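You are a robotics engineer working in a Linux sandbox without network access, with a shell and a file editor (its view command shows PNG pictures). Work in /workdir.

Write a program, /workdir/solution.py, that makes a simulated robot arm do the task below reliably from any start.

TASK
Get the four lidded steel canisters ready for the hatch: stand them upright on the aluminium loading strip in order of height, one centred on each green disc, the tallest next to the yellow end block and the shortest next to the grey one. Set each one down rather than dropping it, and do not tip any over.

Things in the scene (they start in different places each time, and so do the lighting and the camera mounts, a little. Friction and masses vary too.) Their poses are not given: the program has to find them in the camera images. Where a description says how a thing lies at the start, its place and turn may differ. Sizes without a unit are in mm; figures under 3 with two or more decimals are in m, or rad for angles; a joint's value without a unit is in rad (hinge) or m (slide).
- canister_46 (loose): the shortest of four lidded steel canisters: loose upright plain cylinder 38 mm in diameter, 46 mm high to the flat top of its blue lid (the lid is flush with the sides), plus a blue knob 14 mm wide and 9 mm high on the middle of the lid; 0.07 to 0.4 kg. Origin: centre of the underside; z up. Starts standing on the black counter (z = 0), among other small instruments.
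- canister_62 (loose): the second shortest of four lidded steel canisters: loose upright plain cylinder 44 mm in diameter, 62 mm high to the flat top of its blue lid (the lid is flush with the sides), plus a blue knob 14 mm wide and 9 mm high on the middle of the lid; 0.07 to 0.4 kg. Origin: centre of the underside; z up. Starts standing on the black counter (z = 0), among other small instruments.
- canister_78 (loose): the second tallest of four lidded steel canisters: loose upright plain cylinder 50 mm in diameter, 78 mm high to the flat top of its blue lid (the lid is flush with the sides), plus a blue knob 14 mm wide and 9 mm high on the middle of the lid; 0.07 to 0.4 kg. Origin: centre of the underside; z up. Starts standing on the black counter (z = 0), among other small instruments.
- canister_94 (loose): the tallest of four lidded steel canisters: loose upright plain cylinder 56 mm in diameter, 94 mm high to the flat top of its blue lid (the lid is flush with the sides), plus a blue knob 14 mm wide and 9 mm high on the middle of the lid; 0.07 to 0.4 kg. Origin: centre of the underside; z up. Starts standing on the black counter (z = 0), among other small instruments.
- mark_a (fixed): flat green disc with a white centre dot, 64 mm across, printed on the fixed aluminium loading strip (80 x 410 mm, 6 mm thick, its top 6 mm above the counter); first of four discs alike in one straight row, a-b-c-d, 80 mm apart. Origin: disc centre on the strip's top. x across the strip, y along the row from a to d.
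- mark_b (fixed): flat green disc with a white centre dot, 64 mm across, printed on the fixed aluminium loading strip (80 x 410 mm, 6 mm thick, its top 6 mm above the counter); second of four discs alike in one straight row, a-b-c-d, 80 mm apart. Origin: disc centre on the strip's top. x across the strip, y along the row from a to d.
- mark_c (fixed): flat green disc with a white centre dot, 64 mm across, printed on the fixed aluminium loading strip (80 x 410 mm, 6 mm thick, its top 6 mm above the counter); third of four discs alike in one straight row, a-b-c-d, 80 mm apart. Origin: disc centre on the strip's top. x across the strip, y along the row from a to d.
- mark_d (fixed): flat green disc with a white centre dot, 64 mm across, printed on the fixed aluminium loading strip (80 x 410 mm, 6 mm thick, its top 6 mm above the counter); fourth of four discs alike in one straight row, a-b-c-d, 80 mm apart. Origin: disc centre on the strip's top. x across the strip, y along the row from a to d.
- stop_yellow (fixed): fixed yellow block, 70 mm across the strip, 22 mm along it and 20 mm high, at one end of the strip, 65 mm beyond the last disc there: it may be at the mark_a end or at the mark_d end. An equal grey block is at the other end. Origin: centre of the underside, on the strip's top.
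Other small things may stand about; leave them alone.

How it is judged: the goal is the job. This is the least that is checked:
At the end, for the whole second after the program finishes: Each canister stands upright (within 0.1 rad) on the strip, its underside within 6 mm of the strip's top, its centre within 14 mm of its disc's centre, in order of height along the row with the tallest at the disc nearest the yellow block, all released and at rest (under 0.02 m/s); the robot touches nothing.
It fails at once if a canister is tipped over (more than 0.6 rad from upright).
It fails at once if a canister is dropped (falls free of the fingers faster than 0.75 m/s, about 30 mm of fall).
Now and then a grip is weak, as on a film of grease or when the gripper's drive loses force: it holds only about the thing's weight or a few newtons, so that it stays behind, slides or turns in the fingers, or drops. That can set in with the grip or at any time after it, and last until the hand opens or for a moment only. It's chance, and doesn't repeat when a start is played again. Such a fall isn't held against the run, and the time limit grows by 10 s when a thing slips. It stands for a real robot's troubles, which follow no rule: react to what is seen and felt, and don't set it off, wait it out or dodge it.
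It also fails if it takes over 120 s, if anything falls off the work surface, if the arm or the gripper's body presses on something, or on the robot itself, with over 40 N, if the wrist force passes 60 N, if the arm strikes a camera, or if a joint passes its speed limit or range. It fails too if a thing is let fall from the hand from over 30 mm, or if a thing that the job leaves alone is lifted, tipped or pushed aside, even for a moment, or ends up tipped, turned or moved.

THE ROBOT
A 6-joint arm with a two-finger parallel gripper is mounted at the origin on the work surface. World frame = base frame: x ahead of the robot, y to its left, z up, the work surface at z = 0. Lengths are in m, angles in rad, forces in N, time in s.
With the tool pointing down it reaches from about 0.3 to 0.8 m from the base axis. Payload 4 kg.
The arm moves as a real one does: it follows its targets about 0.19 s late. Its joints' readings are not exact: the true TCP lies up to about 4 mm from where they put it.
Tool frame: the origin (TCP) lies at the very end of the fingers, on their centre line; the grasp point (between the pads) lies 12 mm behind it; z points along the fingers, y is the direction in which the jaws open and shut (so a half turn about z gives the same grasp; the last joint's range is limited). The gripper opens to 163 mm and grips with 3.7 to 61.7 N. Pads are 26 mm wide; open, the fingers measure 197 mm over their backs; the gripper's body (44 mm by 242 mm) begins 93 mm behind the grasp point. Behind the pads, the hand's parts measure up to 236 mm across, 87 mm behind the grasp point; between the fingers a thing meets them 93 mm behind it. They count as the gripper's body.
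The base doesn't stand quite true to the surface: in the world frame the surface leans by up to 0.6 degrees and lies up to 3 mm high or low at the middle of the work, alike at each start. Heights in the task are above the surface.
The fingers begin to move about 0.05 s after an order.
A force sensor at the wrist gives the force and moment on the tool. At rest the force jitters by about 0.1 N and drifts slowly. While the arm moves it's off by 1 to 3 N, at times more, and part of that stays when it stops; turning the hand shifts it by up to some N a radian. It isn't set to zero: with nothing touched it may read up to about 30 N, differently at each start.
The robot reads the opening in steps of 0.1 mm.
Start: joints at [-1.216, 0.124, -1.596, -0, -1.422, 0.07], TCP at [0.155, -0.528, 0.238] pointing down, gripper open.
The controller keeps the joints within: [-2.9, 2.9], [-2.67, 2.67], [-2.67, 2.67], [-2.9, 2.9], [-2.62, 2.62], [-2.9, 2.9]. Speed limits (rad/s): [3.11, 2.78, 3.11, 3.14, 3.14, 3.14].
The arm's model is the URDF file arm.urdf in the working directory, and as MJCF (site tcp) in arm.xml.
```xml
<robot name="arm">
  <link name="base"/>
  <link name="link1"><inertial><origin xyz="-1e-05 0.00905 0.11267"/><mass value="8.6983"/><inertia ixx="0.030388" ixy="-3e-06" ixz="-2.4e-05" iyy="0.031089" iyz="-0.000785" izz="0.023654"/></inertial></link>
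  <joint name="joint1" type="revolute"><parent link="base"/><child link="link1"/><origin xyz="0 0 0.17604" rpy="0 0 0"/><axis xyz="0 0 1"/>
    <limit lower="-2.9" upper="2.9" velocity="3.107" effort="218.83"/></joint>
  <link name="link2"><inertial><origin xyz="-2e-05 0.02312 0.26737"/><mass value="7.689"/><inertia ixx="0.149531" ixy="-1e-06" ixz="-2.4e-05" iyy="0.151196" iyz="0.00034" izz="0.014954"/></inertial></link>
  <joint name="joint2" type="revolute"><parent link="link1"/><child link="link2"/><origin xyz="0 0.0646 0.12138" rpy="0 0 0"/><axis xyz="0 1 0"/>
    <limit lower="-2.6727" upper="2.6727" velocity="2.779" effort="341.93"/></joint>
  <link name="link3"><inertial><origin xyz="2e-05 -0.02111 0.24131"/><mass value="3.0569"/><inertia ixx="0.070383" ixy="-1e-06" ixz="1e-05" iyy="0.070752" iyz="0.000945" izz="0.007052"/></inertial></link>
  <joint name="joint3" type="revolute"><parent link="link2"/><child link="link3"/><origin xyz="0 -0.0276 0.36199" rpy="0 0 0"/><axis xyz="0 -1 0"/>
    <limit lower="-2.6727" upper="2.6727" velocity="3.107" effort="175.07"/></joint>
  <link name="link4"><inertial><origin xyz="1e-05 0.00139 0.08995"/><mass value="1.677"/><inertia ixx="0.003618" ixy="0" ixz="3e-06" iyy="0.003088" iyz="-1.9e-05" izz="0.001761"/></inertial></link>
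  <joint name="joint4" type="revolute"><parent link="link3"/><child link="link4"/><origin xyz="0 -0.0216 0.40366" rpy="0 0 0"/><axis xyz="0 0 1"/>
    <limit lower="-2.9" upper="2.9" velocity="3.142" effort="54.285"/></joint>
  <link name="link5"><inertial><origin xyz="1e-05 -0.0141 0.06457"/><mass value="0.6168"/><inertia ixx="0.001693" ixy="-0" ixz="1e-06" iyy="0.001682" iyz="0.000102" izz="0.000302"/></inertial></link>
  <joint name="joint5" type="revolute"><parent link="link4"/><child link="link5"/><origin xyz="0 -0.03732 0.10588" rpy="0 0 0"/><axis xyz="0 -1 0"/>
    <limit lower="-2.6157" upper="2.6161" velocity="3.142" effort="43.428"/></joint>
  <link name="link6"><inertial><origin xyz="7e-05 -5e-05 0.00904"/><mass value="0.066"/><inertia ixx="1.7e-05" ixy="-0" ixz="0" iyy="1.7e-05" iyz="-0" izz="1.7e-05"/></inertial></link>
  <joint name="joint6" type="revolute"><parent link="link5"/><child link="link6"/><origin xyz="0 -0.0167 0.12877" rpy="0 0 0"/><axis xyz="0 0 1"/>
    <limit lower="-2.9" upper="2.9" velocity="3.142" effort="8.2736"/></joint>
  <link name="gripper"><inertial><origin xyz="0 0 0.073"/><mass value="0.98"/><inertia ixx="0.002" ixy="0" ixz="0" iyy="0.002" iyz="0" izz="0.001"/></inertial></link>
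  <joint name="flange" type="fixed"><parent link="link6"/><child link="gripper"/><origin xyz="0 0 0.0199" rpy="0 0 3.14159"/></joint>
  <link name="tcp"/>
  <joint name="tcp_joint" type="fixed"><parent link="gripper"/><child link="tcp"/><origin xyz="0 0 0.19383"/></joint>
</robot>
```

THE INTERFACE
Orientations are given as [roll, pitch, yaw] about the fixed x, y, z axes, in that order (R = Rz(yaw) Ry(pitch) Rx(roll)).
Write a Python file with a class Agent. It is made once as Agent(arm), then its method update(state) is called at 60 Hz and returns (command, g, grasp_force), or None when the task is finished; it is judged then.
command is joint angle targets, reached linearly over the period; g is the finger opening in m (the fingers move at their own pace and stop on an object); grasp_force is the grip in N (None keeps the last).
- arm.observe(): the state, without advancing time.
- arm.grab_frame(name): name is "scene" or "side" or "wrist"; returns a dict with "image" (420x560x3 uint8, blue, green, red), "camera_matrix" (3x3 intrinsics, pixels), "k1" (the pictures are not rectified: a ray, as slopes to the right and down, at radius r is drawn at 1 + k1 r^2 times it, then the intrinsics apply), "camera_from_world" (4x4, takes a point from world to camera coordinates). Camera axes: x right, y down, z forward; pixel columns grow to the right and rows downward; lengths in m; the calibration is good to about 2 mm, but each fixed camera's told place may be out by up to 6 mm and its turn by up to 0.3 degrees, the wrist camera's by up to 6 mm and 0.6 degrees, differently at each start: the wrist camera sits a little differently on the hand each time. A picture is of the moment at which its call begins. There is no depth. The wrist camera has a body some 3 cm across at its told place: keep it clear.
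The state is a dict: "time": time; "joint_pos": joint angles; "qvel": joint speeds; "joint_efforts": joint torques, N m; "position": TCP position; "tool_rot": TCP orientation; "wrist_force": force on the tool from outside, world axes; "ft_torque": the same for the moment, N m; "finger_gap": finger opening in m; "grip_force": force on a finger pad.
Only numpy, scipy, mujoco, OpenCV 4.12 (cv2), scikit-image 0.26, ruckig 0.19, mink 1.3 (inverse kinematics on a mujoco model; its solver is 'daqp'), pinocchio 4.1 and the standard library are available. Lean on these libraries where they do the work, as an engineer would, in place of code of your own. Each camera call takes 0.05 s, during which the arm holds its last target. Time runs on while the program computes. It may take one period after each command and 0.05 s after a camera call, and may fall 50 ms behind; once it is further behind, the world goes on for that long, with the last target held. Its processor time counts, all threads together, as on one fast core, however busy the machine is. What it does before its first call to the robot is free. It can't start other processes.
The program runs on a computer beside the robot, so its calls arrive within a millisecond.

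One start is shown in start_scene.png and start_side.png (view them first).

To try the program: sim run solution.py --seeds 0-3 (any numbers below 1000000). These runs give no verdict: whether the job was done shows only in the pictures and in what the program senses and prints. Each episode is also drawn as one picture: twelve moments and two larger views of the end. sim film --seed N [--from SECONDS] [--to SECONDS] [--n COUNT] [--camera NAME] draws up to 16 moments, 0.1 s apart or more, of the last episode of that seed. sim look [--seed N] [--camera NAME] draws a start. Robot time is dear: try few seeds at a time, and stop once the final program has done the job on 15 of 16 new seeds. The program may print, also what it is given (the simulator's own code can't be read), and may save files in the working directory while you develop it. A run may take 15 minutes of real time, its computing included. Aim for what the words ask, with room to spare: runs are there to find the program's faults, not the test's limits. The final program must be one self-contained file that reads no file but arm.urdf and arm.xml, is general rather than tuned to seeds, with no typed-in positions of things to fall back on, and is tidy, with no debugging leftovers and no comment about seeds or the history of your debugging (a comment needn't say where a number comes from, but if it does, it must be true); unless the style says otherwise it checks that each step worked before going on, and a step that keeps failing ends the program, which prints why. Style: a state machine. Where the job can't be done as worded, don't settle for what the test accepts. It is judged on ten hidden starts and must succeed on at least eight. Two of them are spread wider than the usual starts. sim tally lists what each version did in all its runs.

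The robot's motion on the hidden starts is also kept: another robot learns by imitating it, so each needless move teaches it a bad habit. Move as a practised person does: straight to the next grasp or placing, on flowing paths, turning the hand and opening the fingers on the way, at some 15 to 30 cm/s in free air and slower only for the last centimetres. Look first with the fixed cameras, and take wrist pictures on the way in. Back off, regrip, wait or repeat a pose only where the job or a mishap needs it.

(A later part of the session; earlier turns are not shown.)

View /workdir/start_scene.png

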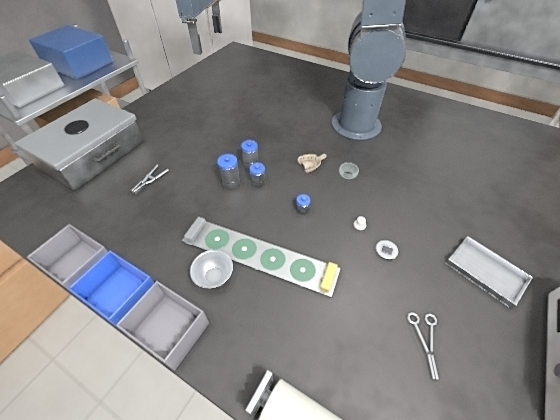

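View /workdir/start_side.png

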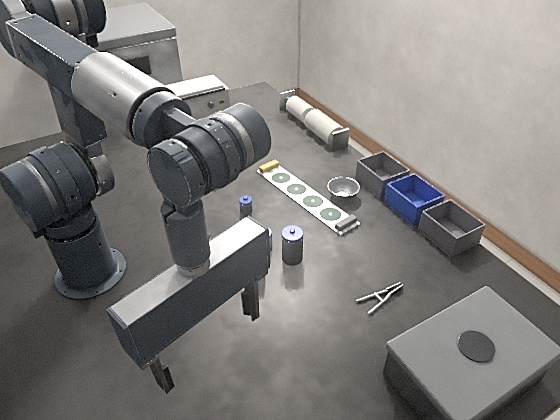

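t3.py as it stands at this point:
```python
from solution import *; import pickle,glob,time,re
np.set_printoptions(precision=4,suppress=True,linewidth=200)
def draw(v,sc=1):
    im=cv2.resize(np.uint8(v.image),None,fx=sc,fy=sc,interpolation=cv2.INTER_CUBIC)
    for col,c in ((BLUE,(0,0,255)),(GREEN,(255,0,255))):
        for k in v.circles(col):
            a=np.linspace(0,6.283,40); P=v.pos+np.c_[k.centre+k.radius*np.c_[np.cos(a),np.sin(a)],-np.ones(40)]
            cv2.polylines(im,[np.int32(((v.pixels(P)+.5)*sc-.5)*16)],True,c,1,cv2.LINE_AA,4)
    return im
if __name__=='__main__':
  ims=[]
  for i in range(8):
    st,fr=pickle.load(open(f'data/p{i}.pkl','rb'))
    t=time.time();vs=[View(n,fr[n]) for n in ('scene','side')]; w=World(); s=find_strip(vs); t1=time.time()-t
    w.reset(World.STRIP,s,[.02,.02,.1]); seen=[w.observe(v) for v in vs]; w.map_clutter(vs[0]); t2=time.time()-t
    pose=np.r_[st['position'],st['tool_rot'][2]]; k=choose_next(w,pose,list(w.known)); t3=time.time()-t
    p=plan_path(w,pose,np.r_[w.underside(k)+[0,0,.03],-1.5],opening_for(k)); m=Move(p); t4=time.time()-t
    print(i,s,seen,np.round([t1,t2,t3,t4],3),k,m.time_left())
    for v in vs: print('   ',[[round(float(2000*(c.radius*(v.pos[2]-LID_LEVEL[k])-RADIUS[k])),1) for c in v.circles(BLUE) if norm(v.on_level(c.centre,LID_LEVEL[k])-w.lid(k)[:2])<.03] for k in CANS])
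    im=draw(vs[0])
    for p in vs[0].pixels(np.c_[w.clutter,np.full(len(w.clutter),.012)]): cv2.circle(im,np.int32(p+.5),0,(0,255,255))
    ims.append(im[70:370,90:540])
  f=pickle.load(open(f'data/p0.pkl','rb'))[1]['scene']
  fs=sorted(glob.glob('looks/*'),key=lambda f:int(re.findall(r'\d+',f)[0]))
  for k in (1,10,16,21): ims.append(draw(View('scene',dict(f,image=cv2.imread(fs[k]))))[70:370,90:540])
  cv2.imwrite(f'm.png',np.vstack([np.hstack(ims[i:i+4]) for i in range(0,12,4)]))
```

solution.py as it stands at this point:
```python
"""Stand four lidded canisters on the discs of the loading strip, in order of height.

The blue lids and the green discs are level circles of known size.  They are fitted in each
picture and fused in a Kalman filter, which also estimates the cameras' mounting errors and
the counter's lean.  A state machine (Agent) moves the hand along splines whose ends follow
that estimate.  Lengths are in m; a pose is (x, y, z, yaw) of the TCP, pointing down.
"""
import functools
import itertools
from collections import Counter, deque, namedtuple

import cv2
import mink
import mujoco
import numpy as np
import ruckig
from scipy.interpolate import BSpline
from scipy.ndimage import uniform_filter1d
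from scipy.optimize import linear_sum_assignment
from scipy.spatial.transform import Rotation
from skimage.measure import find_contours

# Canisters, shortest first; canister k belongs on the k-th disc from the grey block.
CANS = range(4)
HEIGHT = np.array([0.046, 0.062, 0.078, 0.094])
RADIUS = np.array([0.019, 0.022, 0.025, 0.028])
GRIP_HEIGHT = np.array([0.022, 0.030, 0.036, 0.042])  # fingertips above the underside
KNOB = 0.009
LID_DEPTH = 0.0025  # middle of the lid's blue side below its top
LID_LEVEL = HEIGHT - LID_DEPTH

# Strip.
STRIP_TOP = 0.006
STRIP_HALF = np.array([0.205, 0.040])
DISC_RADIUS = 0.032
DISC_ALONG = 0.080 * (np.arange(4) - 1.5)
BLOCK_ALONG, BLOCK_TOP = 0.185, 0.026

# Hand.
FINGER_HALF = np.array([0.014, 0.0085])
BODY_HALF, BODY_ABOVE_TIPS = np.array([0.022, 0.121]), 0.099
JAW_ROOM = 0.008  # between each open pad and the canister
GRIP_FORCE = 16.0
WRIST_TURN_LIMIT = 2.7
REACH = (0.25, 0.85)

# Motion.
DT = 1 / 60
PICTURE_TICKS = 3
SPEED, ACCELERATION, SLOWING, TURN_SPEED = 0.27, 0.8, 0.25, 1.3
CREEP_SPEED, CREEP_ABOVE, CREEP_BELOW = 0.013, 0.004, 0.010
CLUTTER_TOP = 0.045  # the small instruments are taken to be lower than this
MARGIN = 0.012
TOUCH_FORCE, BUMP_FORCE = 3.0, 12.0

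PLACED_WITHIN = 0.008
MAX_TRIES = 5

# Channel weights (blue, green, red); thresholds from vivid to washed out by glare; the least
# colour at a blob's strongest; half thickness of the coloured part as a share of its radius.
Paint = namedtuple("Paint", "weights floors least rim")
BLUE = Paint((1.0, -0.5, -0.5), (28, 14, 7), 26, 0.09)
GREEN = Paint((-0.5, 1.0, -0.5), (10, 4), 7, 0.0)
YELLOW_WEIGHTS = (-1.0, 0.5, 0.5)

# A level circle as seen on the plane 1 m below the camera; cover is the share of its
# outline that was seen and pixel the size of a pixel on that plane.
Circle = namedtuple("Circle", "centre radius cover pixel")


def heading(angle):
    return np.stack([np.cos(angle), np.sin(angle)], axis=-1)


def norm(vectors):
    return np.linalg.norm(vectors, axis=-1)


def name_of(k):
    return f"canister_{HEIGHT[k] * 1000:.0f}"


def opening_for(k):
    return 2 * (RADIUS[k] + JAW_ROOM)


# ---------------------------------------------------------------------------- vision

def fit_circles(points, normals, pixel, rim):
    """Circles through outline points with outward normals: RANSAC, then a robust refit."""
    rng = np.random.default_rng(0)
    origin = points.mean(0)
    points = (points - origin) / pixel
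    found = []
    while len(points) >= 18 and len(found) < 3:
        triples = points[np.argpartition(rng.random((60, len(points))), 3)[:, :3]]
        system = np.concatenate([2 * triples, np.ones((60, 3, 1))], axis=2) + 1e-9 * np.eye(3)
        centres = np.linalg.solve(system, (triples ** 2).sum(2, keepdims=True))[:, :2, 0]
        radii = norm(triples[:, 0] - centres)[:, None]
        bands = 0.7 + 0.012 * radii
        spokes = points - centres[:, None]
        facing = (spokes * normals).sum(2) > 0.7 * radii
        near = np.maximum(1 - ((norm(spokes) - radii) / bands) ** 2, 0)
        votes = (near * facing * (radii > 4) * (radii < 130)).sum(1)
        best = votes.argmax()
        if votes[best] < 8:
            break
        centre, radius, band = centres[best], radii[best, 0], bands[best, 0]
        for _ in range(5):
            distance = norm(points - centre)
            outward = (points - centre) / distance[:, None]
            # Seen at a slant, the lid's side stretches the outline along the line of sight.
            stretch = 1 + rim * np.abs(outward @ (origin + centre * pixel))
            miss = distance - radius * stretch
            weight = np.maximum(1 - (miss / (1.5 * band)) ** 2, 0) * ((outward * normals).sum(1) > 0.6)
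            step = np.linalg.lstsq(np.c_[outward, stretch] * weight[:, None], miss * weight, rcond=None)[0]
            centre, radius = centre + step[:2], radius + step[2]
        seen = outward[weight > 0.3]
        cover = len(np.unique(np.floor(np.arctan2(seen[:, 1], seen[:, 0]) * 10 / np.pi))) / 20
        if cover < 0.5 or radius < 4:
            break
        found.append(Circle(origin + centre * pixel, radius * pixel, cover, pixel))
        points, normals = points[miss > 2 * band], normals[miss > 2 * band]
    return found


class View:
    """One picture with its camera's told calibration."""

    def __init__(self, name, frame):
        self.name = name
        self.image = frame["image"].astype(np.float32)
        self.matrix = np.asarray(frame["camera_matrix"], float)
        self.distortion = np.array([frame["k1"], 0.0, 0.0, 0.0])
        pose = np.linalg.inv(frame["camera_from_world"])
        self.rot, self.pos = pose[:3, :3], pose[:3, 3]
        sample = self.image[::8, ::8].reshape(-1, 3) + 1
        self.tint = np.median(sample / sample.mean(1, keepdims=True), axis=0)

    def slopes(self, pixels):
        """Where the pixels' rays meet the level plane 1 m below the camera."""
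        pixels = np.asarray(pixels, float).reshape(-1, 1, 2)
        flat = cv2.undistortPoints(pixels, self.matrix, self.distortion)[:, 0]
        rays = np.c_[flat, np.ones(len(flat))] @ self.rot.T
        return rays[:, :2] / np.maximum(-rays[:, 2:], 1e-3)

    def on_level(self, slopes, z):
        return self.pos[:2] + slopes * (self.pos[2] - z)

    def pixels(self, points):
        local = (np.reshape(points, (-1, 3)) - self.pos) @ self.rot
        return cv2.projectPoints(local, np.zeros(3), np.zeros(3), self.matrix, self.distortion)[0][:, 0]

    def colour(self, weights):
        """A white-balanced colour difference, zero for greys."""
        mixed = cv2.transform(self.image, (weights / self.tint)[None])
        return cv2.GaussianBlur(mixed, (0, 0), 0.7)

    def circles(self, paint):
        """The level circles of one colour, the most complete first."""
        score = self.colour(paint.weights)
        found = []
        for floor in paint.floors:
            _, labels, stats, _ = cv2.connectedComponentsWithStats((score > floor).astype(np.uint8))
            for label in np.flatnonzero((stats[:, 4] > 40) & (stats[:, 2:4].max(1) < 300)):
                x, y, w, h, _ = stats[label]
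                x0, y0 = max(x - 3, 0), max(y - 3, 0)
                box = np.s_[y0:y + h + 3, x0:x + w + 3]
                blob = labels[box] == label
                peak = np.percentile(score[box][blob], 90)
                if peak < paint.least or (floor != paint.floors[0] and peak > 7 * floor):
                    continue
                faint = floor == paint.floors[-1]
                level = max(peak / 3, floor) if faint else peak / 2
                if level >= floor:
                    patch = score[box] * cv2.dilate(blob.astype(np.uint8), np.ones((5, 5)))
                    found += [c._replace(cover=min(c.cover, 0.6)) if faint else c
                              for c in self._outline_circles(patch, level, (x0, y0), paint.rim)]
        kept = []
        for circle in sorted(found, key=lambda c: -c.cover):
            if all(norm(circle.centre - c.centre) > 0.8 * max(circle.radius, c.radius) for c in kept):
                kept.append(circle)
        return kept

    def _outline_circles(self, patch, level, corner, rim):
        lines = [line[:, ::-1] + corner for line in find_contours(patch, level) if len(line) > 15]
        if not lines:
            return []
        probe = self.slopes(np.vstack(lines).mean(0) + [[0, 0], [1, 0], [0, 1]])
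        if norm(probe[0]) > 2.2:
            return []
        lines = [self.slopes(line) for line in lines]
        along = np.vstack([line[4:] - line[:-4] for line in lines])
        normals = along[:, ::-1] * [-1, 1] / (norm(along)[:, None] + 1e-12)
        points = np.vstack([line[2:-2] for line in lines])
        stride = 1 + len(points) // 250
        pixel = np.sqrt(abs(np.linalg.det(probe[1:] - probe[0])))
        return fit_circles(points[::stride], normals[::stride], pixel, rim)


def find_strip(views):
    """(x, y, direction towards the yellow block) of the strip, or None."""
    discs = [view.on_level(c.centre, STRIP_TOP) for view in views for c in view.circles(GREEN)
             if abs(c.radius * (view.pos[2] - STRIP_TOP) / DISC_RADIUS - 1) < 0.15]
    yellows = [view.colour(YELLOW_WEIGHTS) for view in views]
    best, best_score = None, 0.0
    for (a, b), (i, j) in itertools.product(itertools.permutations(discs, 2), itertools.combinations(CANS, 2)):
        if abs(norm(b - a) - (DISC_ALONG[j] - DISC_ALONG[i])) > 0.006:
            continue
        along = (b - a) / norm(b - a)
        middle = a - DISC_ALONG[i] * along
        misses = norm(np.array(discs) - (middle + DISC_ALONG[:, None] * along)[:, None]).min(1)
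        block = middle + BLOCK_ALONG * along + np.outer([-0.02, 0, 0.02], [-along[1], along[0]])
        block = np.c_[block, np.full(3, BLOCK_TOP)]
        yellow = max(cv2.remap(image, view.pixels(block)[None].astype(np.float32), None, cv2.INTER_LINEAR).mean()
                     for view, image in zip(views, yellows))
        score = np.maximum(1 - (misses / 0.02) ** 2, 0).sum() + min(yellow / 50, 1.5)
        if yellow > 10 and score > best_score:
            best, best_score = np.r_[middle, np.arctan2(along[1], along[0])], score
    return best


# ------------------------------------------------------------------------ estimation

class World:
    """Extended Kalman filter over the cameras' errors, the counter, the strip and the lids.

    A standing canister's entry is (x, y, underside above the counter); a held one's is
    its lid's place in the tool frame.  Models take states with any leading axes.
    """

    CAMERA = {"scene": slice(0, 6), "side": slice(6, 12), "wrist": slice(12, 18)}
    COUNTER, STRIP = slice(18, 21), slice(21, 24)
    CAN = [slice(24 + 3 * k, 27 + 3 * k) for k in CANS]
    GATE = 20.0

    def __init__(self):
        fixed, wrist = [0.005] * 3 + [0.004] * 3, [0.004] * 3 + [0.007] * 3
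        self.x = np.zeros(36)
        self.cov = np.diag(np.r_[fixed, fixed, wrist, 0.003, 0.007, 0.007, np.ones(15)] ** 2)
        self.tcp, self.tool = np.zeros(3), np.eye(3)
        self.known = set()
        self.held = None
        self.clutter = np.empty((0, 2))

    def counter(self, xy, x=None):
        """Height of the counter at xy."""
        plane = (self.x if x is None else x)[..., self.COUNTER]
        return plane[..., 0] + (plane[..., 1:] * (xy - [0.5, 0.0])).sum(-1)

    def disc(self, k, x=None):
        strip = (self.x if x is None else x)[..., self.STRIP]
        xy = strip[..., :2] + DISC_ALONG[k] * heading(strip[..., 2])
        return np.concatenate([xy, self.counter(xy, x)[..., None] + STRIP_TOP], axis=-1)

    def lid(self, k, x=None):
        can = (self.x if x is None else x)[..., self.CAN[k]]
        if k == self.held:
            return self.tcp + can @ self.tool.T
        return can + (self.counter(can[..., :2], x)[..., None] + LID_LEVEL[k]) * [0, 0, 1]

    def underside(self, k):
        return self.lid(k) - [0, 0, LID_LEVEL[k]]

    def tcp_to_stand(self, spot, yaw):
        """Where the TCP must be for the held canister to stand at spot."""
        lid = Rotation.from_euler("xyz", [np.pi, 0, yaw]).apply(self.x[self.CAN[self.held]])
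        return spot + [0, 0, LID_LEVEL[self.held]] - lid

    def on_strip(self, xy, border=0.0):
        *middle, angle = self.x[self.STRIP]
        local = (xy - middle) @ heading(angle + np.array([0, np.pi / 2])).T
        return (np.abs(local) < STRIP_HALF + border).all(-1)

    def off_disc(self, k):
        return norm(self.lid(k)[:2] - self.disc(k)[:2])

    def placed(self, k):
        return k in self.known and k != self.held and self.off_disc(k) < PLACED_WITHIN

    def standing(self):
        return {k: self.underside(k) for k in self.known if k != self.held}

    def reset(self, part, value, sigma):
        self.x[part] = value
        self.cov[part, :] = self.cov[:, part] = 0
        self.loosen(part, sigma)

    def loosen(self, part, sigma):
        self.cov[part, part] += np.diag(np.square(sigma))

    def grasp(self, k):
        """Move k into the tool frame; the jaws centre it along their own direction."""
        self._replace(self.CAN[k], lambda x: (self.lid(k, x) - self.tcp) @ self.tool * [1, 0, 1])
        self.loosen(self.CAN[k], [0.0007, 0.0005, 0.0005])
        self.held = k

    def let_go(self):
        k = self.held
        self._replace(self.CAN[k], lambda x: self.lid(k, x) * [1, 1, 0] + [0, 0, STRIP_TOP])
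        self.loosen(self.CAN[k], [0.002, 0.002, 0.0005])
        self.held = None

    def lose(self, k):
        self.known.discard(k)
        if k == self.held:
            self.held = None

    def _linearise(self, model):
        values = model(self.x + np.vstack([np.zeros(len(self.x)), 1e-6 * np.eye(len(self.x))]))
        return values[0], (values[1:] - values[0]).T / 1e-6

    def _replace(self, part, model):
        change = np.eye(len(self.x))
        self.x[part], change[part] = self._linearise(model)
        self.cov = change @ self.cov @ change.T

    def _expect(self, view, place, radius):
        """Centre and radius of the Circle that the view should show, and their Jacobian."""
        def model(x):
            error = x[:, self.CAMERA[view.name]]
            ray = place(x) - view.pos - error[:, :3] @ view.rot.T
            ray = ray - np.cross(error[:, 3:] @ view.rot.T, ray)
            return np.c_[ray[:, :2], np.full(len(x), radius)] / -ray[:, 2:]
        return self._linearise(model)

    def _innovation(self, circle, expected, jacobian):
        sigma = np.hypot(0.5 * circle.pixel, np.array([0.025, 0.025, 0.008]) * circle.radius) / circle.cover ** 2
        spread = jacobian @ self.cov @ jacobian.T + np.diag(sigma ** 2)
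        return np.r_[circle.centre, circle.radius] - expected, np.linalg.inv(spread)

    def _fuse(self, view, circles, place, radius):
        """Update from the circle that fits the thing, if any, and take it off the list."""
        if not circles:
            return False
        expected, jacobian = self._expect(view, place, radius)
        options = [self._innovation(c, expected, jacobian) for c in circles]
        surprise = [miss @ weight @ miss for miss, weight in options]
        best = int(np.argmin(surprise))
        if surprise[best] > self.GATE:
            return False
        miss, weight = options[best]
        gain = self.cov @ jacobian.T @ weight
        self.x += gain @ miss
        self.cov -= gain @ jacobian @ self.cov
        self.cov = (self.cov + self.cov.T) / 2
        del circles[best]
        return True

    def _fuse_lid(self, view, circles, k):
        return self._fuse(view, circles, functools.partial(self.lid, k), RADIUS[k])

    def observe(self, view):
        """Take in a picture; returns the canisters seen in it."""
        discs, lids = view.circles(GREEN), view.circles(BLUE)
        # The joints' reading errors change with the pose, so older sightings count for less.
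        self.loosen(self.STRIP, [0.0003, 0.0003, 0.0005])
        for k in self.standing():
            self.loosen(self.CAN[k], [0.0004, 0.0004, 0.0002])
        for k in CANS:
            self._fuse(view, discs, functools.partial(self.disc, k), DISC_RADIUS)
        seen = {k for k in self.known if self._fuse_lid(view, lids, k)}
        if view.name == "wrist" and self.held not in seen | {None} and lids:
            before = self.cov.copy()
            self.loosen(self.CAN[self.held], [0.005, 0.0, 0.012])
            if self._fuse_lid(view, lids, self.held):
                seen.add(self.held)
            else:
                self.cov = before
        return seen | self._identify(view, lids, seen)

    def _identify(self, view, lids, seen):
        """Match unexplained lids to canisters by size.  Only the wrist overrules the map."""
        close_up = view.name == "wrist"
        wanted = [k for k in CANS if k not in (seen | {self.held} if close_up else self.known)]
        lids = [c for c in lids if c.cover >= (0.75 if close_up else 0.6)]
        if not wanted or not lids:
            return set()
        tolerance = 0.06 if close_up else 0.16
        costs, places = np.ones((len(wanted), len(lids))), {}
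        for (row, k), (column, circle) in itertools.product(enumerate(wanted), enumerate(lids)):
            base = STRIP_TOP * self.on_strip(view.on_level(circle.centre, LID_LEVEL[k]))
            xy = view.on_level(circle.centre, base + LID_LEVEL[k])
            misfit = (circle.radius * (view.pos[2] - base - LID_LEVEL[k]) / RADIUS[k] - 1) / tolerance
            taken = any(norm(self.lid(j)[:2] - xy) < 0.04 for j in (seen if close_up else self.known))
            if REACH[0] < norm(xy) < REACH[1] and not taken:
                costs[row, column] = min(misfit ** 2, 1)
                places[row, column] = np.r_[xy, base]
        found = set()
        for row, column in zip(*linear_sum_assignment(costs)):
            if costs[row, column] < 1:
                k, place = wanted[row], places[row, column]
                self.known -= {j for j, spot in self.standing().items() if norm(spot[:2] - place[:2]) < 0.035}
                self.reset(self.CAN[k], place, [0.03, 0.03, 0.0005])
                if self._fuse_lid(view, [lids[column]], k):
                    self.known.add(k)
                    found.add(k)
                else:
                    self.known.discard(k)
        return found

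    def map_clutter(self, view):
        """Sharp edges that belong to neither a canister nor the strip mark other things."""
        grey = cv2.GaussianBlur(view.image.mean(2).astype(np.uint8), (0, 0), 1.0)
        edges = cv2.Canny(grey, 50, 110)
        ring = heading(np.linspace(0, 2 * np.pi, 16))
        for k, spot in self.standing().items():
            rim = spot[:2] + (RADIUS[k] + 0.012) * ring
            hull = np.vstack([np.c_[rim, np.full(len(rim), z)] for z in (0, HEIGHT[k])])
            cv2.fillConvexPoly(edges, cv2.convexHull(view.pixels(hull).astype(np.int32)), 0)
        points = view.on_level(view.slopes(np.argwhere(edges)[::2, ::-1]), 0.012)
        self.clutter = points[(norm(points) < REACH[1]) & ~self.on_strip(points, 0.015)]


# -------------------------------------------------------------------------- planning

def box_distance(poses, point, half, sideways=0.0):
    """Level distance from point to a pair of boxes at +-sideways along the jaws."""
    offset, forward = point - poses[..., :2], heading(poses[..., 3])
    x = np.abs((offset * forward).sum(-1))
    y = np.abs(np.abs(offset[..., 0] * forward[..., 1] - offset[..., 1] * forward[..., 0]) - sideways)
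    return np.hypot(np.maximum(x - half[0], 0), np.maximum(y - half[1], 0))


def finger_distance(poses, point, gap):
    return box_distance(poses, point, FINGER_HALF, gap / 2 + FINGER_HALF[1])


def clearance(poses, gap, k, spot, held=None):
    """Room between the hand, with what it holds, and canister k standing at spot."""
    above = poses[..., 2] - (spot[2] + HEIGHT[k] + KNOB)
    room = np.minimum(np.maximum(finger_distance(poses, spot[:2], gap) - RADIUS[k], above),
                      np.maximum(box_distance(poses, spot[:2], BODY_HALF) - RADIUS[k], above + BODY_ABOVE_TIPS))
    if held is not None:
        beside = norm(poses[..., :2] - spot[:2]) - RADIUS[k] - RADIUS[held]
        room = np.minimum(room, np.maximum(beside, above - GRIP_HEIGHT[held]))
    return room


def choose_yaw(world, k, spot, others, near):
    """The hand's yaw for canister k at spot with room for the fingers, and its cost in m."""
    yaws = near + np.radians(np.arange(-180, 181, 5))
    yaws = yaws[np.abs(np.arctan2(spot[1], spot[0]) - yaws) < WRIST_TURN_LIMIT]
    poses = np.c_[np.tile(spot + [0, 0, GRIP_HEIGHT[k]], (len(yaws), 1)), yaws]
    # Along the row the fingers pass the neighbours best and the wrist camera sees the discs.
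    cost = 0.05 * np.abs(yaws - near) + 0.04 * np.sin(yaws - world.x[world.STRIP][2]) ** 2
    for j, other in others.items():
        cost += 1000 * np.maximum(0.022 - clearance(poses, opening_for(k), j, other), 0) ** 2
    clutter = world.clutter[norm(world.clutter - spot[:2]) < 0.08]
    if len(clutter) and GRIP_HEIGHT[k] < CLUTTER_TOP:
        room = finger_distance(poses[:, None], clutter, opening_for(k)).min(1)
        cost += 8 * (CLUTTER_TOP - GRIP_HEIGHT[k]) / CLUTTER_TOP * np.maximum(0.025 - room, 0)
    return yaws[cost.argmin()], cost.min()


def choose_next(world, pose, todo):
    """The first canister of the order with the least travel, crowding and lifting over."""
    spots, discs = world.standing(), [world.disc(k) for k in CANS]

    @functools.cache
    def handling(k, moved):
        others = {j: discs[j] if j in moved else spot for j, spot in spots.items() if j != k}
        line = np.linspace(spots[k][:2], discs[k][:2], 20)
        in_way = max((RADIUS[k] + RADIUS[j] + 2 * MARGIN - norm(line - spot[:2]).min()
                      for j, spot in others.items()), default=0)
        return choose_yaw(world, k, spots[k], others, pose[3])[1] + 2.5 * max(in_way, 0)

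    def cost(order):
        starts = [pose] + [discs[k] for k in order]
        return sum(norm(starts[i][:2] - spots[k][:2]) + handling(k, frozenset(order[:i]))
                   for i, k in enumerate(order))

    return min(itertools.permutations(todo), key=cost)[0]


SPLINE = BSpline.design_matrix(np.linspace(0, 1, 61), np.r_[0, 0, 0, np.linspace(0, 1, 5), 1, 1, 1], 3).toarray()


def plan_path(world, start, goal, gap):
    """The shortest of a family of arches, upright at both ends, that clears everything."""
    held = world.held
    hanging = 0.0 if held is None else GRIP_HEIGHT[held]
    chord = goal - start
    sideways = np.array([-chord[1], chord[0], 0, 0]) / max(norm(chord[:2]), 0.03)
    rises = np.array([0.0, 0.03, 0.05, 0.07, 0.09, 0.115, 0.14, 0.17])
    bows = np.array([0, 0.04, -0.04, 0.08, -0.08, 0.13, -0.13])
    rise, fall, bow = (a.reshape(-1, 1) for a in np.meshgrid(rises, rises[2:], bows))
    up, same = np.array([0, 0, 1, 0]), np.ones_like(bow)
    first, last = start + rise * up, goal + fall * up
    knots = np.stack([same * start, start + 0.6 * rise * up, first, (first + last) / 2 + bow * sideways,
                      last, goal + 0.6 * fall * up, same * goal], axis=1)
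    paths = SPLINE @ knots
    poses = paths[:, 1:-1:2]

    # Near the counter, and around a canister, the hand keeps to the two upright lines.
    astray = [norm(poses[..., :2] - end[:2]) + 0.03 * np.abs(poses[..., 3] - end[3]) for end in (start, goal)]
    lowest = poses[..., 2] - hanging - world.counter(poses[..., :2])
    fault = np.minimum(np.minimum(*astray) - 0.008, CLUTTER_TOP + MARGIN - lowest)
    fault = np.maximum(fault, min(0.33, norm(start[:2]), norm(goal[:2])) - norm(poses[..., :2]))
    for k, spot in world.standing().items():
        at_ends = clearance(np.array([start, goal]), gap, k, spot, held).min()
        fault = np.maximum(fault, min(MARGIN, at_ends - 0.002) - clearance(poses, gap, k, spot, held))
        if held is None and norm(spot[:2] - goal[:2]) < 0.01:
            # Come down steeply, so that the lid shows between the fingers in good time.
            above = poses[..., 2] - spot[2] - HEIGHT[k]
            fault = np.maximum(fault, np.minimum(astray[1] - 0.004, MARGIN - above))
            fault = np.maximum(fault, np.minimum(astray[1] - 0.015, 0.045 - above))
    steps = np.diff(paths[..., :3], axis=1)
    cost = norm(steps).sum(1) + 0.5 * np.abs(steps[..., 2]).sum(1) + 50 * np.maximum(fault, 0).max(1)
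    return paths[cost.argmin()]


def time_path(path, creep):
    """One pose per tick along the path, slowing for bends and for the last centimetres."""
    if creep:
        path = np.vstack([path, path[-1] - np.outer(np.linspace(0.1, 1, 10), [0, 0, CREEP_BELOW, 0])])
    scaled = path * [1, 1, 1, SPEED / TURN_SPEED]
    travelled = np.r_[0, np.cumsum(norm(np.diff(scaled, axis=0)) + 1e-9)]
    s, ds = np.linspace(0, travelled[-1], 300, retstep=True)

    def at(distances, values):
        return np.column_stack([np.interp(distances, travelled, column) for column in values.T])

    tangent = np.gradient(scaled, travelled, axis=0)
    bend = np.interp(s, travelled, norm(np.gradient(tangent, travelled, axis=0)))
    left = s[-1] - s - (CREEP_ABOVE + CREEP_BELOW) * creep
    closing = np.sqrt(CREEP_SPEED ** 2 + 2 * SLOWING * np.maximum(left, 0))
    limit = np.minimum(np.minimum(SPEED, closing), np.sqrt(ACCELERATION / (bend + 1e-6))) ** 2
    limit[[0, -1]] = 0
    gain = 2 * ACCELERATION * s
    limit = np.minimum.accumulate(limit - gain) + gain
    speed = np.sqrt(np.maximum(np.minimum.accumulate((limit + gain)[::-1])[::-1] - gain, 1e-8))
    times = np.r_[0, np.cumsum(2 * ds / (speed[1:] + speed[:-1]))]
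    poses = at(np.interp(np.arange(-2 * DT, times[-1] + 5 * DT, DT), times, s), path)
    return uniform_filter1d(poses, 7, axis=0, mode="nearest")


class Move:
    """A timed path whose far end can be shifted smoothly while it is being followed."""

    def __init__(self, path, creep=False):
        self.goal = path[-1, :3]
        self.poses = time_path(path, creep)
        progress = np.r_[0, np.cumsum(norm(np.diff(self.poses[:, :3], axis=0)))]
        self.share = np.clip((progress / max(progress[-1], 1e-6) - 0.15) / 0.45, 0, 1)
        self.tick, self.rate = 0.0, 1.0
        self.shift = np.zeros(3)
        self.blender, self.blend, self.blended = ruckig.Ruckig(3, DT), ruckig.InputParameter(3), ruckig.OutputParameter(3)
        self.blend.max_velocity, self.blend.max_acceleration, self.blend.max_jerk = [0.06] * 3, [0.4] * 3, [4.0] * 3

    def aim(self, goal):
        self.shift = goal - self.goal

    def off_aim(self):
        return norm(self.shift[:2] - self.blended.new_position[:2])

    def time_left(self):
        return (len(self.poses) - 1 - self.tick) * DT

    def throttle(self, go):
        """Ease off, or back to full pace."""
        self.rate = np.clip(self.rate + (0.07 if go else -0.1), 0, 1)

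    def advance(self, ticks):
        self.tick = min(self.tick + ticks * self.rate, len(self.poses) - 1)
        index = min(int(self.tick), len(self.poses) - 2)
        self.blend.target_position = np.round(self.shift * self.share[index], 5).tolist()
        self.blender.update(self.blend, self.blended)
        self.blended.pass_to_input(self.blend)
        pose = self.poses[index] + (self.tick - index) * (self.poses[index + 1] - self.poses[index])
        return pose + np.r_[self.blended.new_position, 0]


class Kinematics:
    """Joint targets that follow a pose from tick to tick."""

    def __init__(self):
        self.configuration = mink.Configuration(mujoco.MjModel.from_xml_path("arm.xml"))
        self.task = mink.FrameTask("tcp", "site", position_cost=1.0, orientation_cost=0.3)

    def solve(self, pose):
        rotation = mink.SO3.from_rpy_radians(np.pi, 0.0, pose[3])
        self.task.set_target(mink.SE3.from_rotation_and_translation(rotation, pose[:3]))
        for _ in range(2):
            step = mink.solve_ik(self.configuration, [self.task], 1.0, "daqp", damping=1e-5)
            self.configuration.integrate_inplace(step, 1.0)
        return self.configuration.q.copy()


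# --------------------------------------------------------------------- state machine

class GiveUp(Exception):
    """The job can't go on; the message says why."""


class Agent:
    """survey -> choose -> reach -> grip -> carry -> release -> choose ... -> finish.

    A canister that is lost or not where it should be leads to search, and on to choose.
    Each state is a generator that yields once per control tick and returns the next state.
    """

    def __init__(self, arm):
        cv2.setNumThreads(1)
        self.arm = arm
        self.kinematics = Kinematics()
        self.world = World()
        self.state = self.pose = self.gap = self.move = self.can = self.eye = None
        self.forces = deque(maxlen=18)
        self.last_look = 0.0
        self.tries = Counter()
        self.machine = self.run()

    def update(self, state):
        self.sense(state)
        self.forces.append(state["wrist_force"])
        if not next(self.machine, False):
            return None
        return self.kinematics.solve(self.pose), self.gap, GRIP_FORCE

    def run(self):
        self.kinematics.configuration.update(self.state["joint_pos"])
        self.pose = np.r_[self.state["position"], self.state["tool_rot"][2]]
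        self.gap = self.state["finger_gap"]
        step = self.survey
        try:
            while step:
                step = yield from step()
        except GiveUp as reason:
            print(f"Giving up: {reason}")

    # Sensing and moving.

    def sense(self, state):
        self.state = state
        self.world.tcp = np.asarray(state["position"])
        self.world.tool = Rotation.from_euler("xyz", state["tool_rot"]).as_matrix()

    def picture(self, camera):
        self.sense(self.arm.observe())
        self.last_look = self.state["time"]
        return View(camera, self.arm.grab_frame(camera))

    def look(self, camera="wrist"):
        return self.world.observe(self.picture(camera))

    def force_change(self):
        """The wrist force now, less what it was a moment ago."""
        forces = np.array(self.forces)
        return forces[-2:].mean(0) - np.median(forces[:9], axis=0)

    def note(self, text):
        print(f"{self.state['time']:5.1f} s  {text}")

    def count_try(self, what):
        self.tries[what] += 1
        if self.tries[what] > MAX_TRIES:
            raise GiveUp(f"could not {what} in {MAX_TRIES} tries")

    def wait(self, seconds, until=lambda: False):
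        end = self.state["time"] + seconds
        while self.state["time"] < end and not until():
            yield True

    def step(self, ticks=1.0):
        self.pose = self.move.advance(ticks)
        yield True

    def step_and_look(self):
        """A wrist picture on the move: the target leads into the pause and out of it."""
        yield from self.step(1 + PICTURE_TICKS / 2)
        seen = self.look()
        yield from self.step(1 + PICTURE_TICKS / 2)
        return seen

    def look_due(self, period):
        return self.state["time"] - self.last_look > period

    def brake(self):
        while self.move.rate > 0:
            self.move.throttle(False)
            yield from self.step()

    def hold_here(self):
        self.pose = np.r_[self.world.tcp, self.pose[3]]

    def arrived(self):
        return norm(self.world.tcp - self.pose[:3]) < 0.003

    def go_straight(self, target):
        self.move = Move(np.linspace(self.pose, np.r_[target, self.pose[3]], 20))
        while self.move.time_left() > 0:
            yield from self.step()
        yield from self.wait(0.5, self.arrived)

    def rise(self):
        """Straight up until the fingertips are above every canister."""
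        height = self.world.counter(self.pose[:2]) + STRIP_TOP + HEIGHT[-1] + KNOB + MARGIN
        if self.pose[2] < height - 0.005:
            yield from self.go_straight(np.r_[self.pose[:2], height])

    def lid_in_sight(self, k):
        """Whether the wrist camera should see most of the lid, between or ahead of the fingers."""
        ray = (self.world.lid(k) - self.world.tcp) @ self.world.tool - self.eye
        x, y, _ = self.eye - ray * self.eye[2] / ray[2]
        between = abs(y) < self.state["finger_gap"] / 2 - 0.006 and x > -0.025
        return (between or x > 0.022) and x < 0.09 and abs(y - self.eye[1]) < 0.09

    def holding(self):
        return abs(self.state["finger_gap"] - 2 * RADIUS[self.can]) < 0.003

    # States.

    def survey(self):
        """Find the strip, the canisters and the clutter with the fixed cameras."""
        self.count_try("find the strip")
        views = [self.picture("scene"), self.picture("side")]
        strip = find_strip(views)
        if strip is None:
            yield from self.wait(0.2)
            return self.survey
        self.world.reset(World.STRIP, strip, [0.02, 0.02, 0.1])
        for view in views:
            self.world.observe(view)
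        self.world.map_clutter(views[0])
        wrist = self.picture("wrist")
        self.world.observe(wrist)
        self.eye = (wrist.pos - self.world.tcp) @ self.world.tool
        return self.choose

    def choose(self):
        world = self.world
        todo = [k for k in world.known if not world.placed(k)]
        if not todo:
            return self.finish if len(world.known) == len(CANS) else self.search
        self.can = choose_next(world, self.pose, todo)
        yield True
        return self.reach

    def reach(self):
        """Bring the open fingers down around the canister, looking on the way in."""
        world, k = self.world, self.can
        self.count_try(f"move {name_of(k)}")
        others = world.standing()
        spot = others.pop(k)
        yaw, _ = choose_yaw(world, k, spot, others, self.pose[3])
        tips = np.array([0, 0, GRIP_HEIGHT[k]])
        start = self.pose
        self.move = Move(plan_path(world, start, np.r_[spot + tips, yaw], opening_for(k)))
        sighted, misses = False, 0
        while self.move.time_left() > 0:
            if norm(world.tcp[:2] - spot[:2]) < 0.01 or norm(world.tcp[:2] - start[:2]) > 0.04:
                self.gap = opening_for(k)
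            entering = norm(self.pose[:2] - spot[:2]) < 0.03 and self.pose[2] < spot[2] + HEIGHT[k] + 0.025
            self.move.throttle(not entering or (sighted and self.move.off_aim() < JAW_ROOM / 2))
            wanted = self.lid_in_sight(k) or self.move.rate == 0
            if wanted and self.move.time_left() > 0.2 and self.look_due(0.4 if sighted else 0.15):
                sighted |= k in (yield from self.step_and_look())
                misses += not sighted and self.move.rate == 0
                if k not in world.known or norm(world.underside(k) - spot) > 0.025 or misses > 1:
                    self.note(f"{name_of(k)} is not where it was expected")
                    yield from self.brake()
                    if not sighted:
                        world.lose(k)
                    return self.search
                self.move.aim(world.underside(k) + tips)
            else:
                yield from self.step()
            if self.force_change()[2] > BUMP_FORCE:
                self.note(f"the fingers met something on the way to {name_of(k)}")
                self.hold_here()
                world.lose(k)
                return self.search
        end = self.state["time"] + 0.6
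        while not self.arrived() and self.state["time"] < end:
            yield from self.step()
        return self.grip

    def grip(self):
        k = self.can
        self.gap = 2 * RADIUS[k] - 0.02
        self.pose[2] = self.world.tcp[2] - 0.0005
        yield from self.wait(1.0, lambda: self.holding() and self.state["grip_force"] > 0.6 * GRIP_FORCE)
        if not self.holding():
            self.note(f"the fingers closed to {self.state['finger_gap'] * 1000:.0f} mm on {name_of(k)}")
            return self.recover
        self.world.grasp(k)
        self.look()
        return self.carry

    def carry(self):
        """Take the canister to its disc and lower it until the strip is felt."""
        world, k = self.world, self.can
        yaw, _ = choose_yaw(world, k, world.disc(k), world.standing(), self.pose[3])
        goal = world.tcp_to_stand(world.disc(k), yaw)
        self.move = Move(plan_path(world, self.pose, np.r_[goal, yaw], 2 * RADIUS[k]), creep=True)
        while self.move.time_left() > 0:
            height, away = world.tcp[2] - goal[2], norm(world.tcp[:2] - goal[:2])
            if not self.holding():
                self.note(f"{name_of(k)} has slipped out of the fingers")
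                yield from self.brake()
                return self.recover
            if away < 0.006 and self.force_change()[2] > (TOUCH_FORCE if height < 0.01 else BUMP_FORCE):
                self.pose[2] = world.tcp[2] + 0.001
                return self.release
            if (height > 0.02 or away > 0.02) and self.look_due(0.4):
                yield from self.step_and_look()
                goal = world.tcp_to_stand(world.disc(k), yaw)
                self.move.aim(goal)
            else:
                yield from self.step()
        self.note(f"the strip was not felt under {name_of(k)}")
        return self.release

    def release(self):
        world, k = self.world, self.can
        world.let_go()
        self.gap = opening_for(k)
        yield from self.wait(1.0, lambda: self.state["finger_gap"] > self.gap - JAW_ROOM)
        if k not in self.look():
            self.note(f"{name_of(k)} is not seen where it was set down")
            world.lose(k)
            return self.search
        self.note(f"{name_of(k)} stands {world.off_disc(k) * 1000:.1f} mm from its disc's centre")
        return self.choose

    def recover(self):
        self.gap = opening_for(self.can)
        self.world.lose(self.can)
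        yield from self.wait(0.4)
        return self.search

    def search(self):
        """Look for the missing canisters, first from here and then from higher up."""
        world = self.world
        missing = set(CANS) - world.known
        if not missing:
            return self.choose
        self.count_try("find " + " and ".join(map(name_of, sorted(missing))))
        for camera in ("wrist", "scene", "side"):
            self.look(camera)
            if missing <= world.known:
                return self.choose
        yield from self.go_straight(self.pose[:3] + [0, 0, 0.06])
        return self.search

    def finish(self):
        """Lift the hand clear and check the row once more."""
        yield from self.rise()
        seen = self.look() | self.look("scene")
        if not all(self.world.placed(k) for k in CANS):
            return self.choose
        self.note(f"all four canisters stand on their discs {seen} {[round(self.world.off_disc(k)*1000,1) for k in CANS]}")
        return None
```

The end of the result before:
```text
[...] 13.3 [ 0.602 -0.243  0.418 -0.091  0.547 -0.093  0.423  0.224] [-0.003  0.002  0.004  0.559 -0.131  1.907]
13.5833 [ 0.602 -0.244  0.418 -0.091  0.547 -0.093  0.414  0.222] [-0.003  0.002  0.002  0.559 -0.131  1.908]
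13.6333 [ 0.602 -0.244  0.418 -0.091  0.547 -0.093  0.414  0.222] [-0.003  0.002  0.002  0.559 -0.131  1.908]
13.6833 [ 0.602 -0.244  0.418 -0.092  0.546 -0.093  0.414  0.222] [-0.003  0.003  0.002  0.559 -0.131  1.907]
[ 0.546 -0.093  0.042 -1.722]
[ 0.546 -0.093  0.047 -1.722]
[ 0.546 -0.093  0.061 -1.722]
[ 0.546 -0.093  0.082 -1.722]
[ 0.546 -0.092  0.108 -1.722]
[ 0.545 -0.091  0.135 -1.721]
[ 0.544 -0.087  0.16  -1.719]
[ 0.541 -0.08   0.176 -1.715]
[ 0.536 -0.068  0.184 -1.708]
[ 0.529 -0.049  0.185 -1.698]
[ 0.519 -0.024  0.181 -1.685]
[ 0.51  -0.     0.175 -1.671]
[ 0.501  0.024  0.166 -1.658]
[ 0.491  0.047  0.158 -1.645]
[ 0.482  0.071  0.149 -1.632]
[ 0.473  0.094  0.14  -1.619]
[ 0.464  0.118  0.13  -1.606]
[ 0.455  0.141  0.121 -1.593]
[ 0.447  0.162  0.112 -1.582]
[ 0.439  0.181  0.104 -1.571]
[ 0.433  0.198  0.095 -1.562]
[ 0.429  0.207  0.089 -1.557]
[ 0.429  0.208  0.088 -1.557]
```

```bash
cd /workdir; python - <<'E'
s=open('solution.py').read()
def rep(a,b):
    global s
    assert s.count(a)==1,(s.count(a),a)
    s=s.replace(a,b)
a=s.index("    # Near the counter, and around"); b=s.index("def time_path")
s=s[:a]+'''    # Near the counter the hand keeps to the upright lines at the two ends.
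    off_start, off_goal = (norm(poses[..., :2] - end[:2]) + 0.03 * np.abs(poses[..., 3] - end[3])
                           for end in (start, goal))
    lowest = poses[..., 2] - hanging - world.counter(poses[..., :2])
    faults = [np.minimum(np.minimum(off_start, off_goal) - 0.008, CLUTTER_TOP + MARGIN - lowest),
              min(0.33, norm(start[:2]), norm(goal[:2])) - norm(poses[..., :2])]
    for k, spot in world.standing().items():
        at_ends = clearance(np.array([start, goal]), gap, k, spot, held).min()
        faults.append(min(MARGIN, at_ends - 0.002) - clearance(poses, gap, k, spot, held))
        if held is None and norm(spot[:2] - goal[:2]) < 0.01 and norm(chord[:2]) > 0.06:
            # Come down steeply, so that the lid shows between the fingers in good time.
            above = np.where(off_goal < off_start, poses[..., 2] - spot[2] - HEIGHT[k], np.inf)
            faults += [np.minimum(off_goal - 0.004, MARGIN - above), np.minimum(off_goal - 0.015, 0.045 - above)]
    steps = np.diff(paths[..., :3], axis=1)
    cost = norm(steps).sum(1) + 0.5 * np.abs(steps[..., 2]).sum(1) + 50 * np.maximum(faults, 0).max(2).sum(0)
    return paths[cost.argmin()]


'''+s[b:]
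rep("rises = np.array([0.0, 0.03, 0.05, 0.07, 0.09, 0.115, 0.14, 0.17])","rises = np.array([0.0, 0.015, 0.035, 0.06, 0.08, 0.1, 0.12, 0.145, 0.175])")
rep("np.meshgrid(rises, rises[2:], bows)","np.meshgrid(rises, rises[1:], bows)")
rep('''            entering = norm(self.pose[:2] - spot[:2]) < 0.03 and self.pose[2] < spot[2] + HEIGHT[k] + 0.025
''','''            soon = self.move.ahead(0.15)
            entering = norm(soon[:2] - spot[:2]) < 0.03 and soon[2] < spot[2] + HEIGHT[k] + 0.005
''')
rep('''    def off_aim(self):''','''    def ahead(self, seconds):
        return self.poses[min(int(self.tick + seconds / DT), len(self.poses) - 1)]

    def off_aim(self):''')
rep('''                self.hold_here()
                world.lose(k)
''','''                self.hold_here()
                yield from self.go_straight(self.pose[:3] + [0, 0, 0.03])
                world.lose(k)
''')
rep("GRIP_FORCE = 16.0","GRIP_FORCE = 24.0")
a=s.index("    def grip(self):"); b=s.index("    def recover(self):")
s=s[:a]+'''    def grip(self):
        k = self.can
        self.gap = 2 * RADIUS[k] - 0.02
        self.pose[2] = self.world.tcp[2] - 0.0005
        yield from self.wait(0.6, lambda: self.holding() and not self.grip_weak())
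        if not self.holding():
            self.note(f"the fingers closed to {self.state['finger_gap'] * 1000:.0f} mm on {name_of(k)}")
            return self.recover
        self.origin = self.world.underside(k)
        self.world.grasp(k)
        self.look()
        return self.carry

    def carry(self):
        """Take the canister to its disc, watching how it sits in the fingers."""
        world, k = self.world, self.can
        yaw, _ = choose_yaw(world, k, world.disc(k), world.standing(), self.pose[3])
        path = plan_path(world, self.pose, np.r_[world.tcp_to_stand(world.disc(k), yaw), yaw], 2 * RADIUS[k])
        seated = world.depth_in_hand()

        def failing_at_lift_off():
            slipping = self.grip_weak() or world.depth_in_hand() - seated > SLID
            return slipping and norm(world.tcp[:2] - self.origin[:2]) < 0.02

        outcome = yield from self.set_down(path, lambda: world.disc(k), failing_at_lift_off)
        return outcome or self.put_back

    def put_back(self):
        """The grip is failing at lift-off: stand the canister where it was, to grip afresh."""
        world, k = self.world, self.can
        self.note(f"the grip on {name_of(k)} is failing")
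        if self.holding():
            self.look()
        if not self.holding() or world.underside(k)[2] - self.origin[2] < 0.003:
            return self.recover
        goal = np.r_[world.tcp_to_stand(self.origin, self.pose[3]), self.pose[3]]
        return (yield from self.set_down(np.linspace(self.pose, goal, 20), lambda: self.origin))

    def set_down(self, path, place, abort=lambda: False):
        """Follow the path until the canister is felt to stand.  The next state, None on abort."""
        world, k = self.world, self.can
        self.move = Move(path, creep=True)
        goal = path[-1, :3]
        while self.move.time_left() > 0:
            height, away = world.tcp[2] - goal[2], norm(world.tcp[:2] - goal[:2])
            if not self.holding():
                self.note(f"{name_of(k)} has slipped out of the fingers")
                self.gap = opening_for(k)
                yield from self.brake()
                return self.recover
            if abort():
                yield from self.brake()
                yield from self.wait(0.4, self.arrived)
                return None
            if away < 0.006 and self.force_change()[2] > (TOUCH_FORCE if height < 0.01 else BUMP_FORCE):
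                self.pose[2] = world.tcp[2] + 0.001
                return self.release
            if (height > 0.02 or away > 0.02) and self.look_due(0.4):
                yield from self.step_and_look()
                goal = world.tcp_to_stand(place(), path[-1, 3])
                self.move.aim(goal)
            else:
                yield from self.step()
        self.note(f"no touch-down was felt under {name_of(k)}")
        return self.release

    def release(self):
        world, k = self.world, self.can
        world.let_go()
        self.gap = opening_for(k)
        yield from self.wait(1.0, lambda: self.state["finger_gap"] > self.gap - JAW_ROOM)
        if k not in self.look():
            self.note(f"{name_of(k)} is not seen where it was set down")
            world.lose(k)
            return self.search
        self.note(f"{name_of(k)} stands {world.off_disc(k) * 1000:.1f} mm from its disc's centre")
        return self.choose

'''+s[b:]
rep("        yield from self.wait(0.4)\n","        yield from self.wait(0.3)\n")
rep('''    def holding(self):''','''    def grip_weak(self):
        return self.state["grip_force"] < 0.6 * GRIP_FORCE

    def holding(self):''')
rep('''    def tcp_to_stand''','''    def depth_in_hand(self):
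        return self.x[self.CAN[self.held]][2]

    def tcp_to_stand''')
rep('''        self._replace(self.CAN[k], lambda x: self.lid(k, x) * [1, 1, 0] + [0, 0, STRIP_TOP])
''','''        base = STRIP_TOP * self.on_strip(self.lid(k)[:2])
        self._replace(self.CAN[k], lambda x: self.lid(k, x) * [1, 1, 0] + [0, 0, base])
''')
rep("PLACED_WITHIN = 0.008","SLID = 0.005\nPLACED_WITHIN = 0.008")
rep("self.can = self.eye = None","self.can = self.origin = self.eye = None")
open('solution.py','w').write(s)
E
cat > t5.py <<'E'
from solution import *; import pickle,time
np.set_printoptions(precision=3,suppress=True,linewidth=200)
for i in range(8):
    st,fr=pickle.load(open(f'data/p{i}.pkl','rb'))
    vs=[View(n,fr[n]) for n in ('scene','side')]; w=World(); w.reset(World.STRIP,find_strip(vs),[.02,.02,.1]); [w.observe(v) for v in vs]; w.map_clutter(vs[0])
    pose=np.r_[st['position'],st['tool_rot'][2]]; todo=list(CANS); print(i)
    while todo:
        t=time.time(); k=choose_next(w,pose,todo); t1=time.time()-t; todo.remove(k); o=w.standing(); sp=o.pop(k); yaw,c=choose_yaw(w,k,sp,o,pose[3])
        g=np.r_[sp+[0,0,GRIP_HEIGHT[k]],yaw]; t=time.time(); p=plan_path(w,pose,g,opening_for(k)); m=Move(p); t=time.time()-t
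        d=lambda p:'zmax %.0f len/chord %.2f'%(p[:,2].max()*1000,norm(np.diff(p[:,:2],axis=0)).sum()/norm(p[0,:2]-p[-1,:2]))
        w.tcp=g[:3]; w.tool=Rotation.from_euler('xyz',[np.pi,0,yaw]).as_matrix(); w.grasp(k)
        y2,_=choose_yaw(w,k,w.disc(k),w.standing(),yaw); pose=np.r_[w.tcp_to_stand(w.disc(k),y2),y2]; p2=plan_path(w,g,pose,2*RADIUS[k])
        w.tcp=pose[:3]; w.tool=Rotation.from_euler('xyz',[np.pi,0,y2]).as_matrix(); w.let_go()
        print('  ',k,'yaw %.2f %.2f c %.2f'%(yaw,y2,c),d(p),'T%.1f'%m.time_left(),'|',d(p2),'T%.1f'%Move(p2,True).time_left(),'cpu %.3f %.3f'%(t1,t))
E
python t5.py
```

```text
0
   3 yaw -1.29 -1.29 c 0.01 zmax 238 len/chord 1.00 T2.4 | zmax 134 len/chord 1.01 T4.6 cpu 0.009 0.012
   0 yaw -1.29 -1.29 c 0.11 zmax 108 len/chord 1.07 T2.4 | zmax 104 len/chord 1.00 T4.2 cpu 0.004 0.012
   1 yaw -1.29 -1.29 c 0.07 zmax 117 len/chord 1.00 T2.0 | zmax 103 len/chord 1.04 T3.2 cpu 0.001 0.011
   2 yaw -1.55 -1.55 c 0.03 zmax 127 len/chord 1.00 T2.4 | zmax 133 len/chord 1.00 T3.8 cpu 0.001 0.011
1
   0 yaw -1.29 -1.29 c 0.00 zmax 238 len/chord 1.00 T2.9 | zmax 96 len/chord 1.17 T3.3 cpu 0.008 0.011
   1 yaw -1.29 -1.29 c 0.00 zmax 118 len/chord 1.00 T1.8 | zmax 104 len/chord 1.00 T2.9 cpu 0.003 0.010
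   2 yaw -1.29 -1.29 c 0.04 zmax 141 len/chord 1.00 T2.6 | zmax 111 len/chord 1.00 T3.3 cpu 0.001 0.010
   3 yaw -1.29 -1.29 c 0.00 zmax 154 len/chord 1.00 T2.3 | zmax 116 len/chord 1.00 T3.1 cpu 0.001 0.010
2
   2 yaw -1.29 -1.29 c 0.00 zmax 238 len/chord 1.00 T2.6 | zmax 119 len/chord 1.00 T3.9 cpu 0.009 0.011
   3 yaw -1.29 -1.29 c 0.00 zmax 150 len/chord 1.05 T2.3 | zmax 117 len/chord 1.00 T3.0 cpu 0.004 0.011
   1 yaw -1.46 -1.46 c 0.02 zmax 122 len/chord 1.00 T2.0 | zmax 113 len/chord 1.17 T3.8 cpu 0.001 0.010
   0 yaw -1.46 -1.46 c 0.00 zmax 98 len/chord 1.00 T2.0 | zmax 96 len/chord 1.00 T2.9 cpu 0.000 0.010
3
   2 yaw -1.29 -1.29 c 0.00 zmax 238 len/chord 1.00 T2.4 | zmax 118 len/chord 1.00 T3.8 cpu 0.008 0.010
   0 yaw -1.29 -1.29 c 0.00 zmax 115 len/chord 1.00 T2.0 | zmax 96 len/chord 1.00 T3.3 cpu 0.003 0.010
   3 yaw -1.29 -1.29 c 0.00 zmax 152 len/chord 1.00 T2.4 | zmax 125 len/chord 1.10 T4.2 cpu 0.001 0.010
   1 yaw -1.29 -1.29 c 0.00 zmax 141 len/chord 1.00 T2.5 | zmax 113 len/chord 1.00 T3.5 cpu 0.000 0.010
4
   2 yaw -1.20 -1.20 c 0.03 zmax 238 len/chord 1.00 T2.8 | zmax 119 len/chord 1.00 T3.5 cpu 0.008 0.011
   0 yaw -0.76 -0.76 c 0.05 zmax 109 len/chord 1.01 T2.9 | zmax 105 len/chord 1.00 T3.6 cpu 0.003 0.010
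   1 yaw -0.76 -0.94 c 0.02 zmax 117 len/chord 1.00 T2.4 | zmax 113 len/chord 1.02 T3.6 cpu 0.001 0.010
   3 yaw -0.94 -0.94 c 0.02 zmax 148 len/chord 1.00 T2.2 | zmax 125 len/chord 1.04 T3.3 cpu 0.000 0.010
5
   1 yaw -1.29 -1.37 c 0.01 zmax 238 len/chord 1.00 T2.2 | zmax 114 len/chord 1.00 T4.9 cpu 0.009 0.011
   0 yaw -0.94 -0.94 c 0.04 zmax 100 len/chord 1.00 T2.2 | zmax 98 len/chord 1.00 T3.1 cpu 0.004 0.010
   2 yaw -1.02 -1.02 c 0.02 zmax 128 len/chord 1.00 T2.2 | zmax 112 len/chord 1.00 T3.2 cpu 0.001 0.011
   3 yaw -1.02 -1.02 c 0.02 zmax 155 len/chord 1.00 T2.2 | zmax 117 len/chord 1.00 T2.9 cpu 0.000 0.010
6
   3 yaw -1.29 -1.29 c 0.02 zmax 238 len/chord 1.00 T2.0 | zmax 125 len/chord 1.02 T5.0 cpu 0.009 0.011
   0 yaw -1.20 -1.20 c 0.11 zmax 96 len/chord 1.37 T2.0 | zmax 106 len/chord 1.00 T3.6 cpu 0.004 0.011
   2 yaw -1.20 -1.20 c 0.00 zmax 127 len/chord 1.00 T2.1 | zmax 111 len/chord 1.00 T3.3 cpu 0.001 0.011
   1 yaw -1.98 -1.98 c 0.05 zmax 127 len/chord 1.00 T2.3 | zmax 105 len/chord 1.00 T3.2 cpu 0.000 0.010
7
   0 yaw -1.29 -1.29 c 0.00 zmax 238 len/chord 1.00 T3.1 | zmax 97 len/chord 1.00 T2.9 cpu 0.008 0.011
   2 yaw -1.29 -1.29 c 0.00 zmax 127 len/chord 1.00 T2.2 | zmax 110 len/chord 1.00 T3.3 cpu 0.003 0.011
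   3 yaw -1.29 -1.29 c 0.01 zmax 150 len/chord 1.06 T2.8 | zmax 125 len/chord 1.00 T3.6 cpu 0.001 0.011
   1 yaw -1.29 -1.29 c 0.00 zmax 142 len/chord 1.00 T2.3 | zmax 104 len/chord 1.00 T3.2 cpu 0.000 0.011
```

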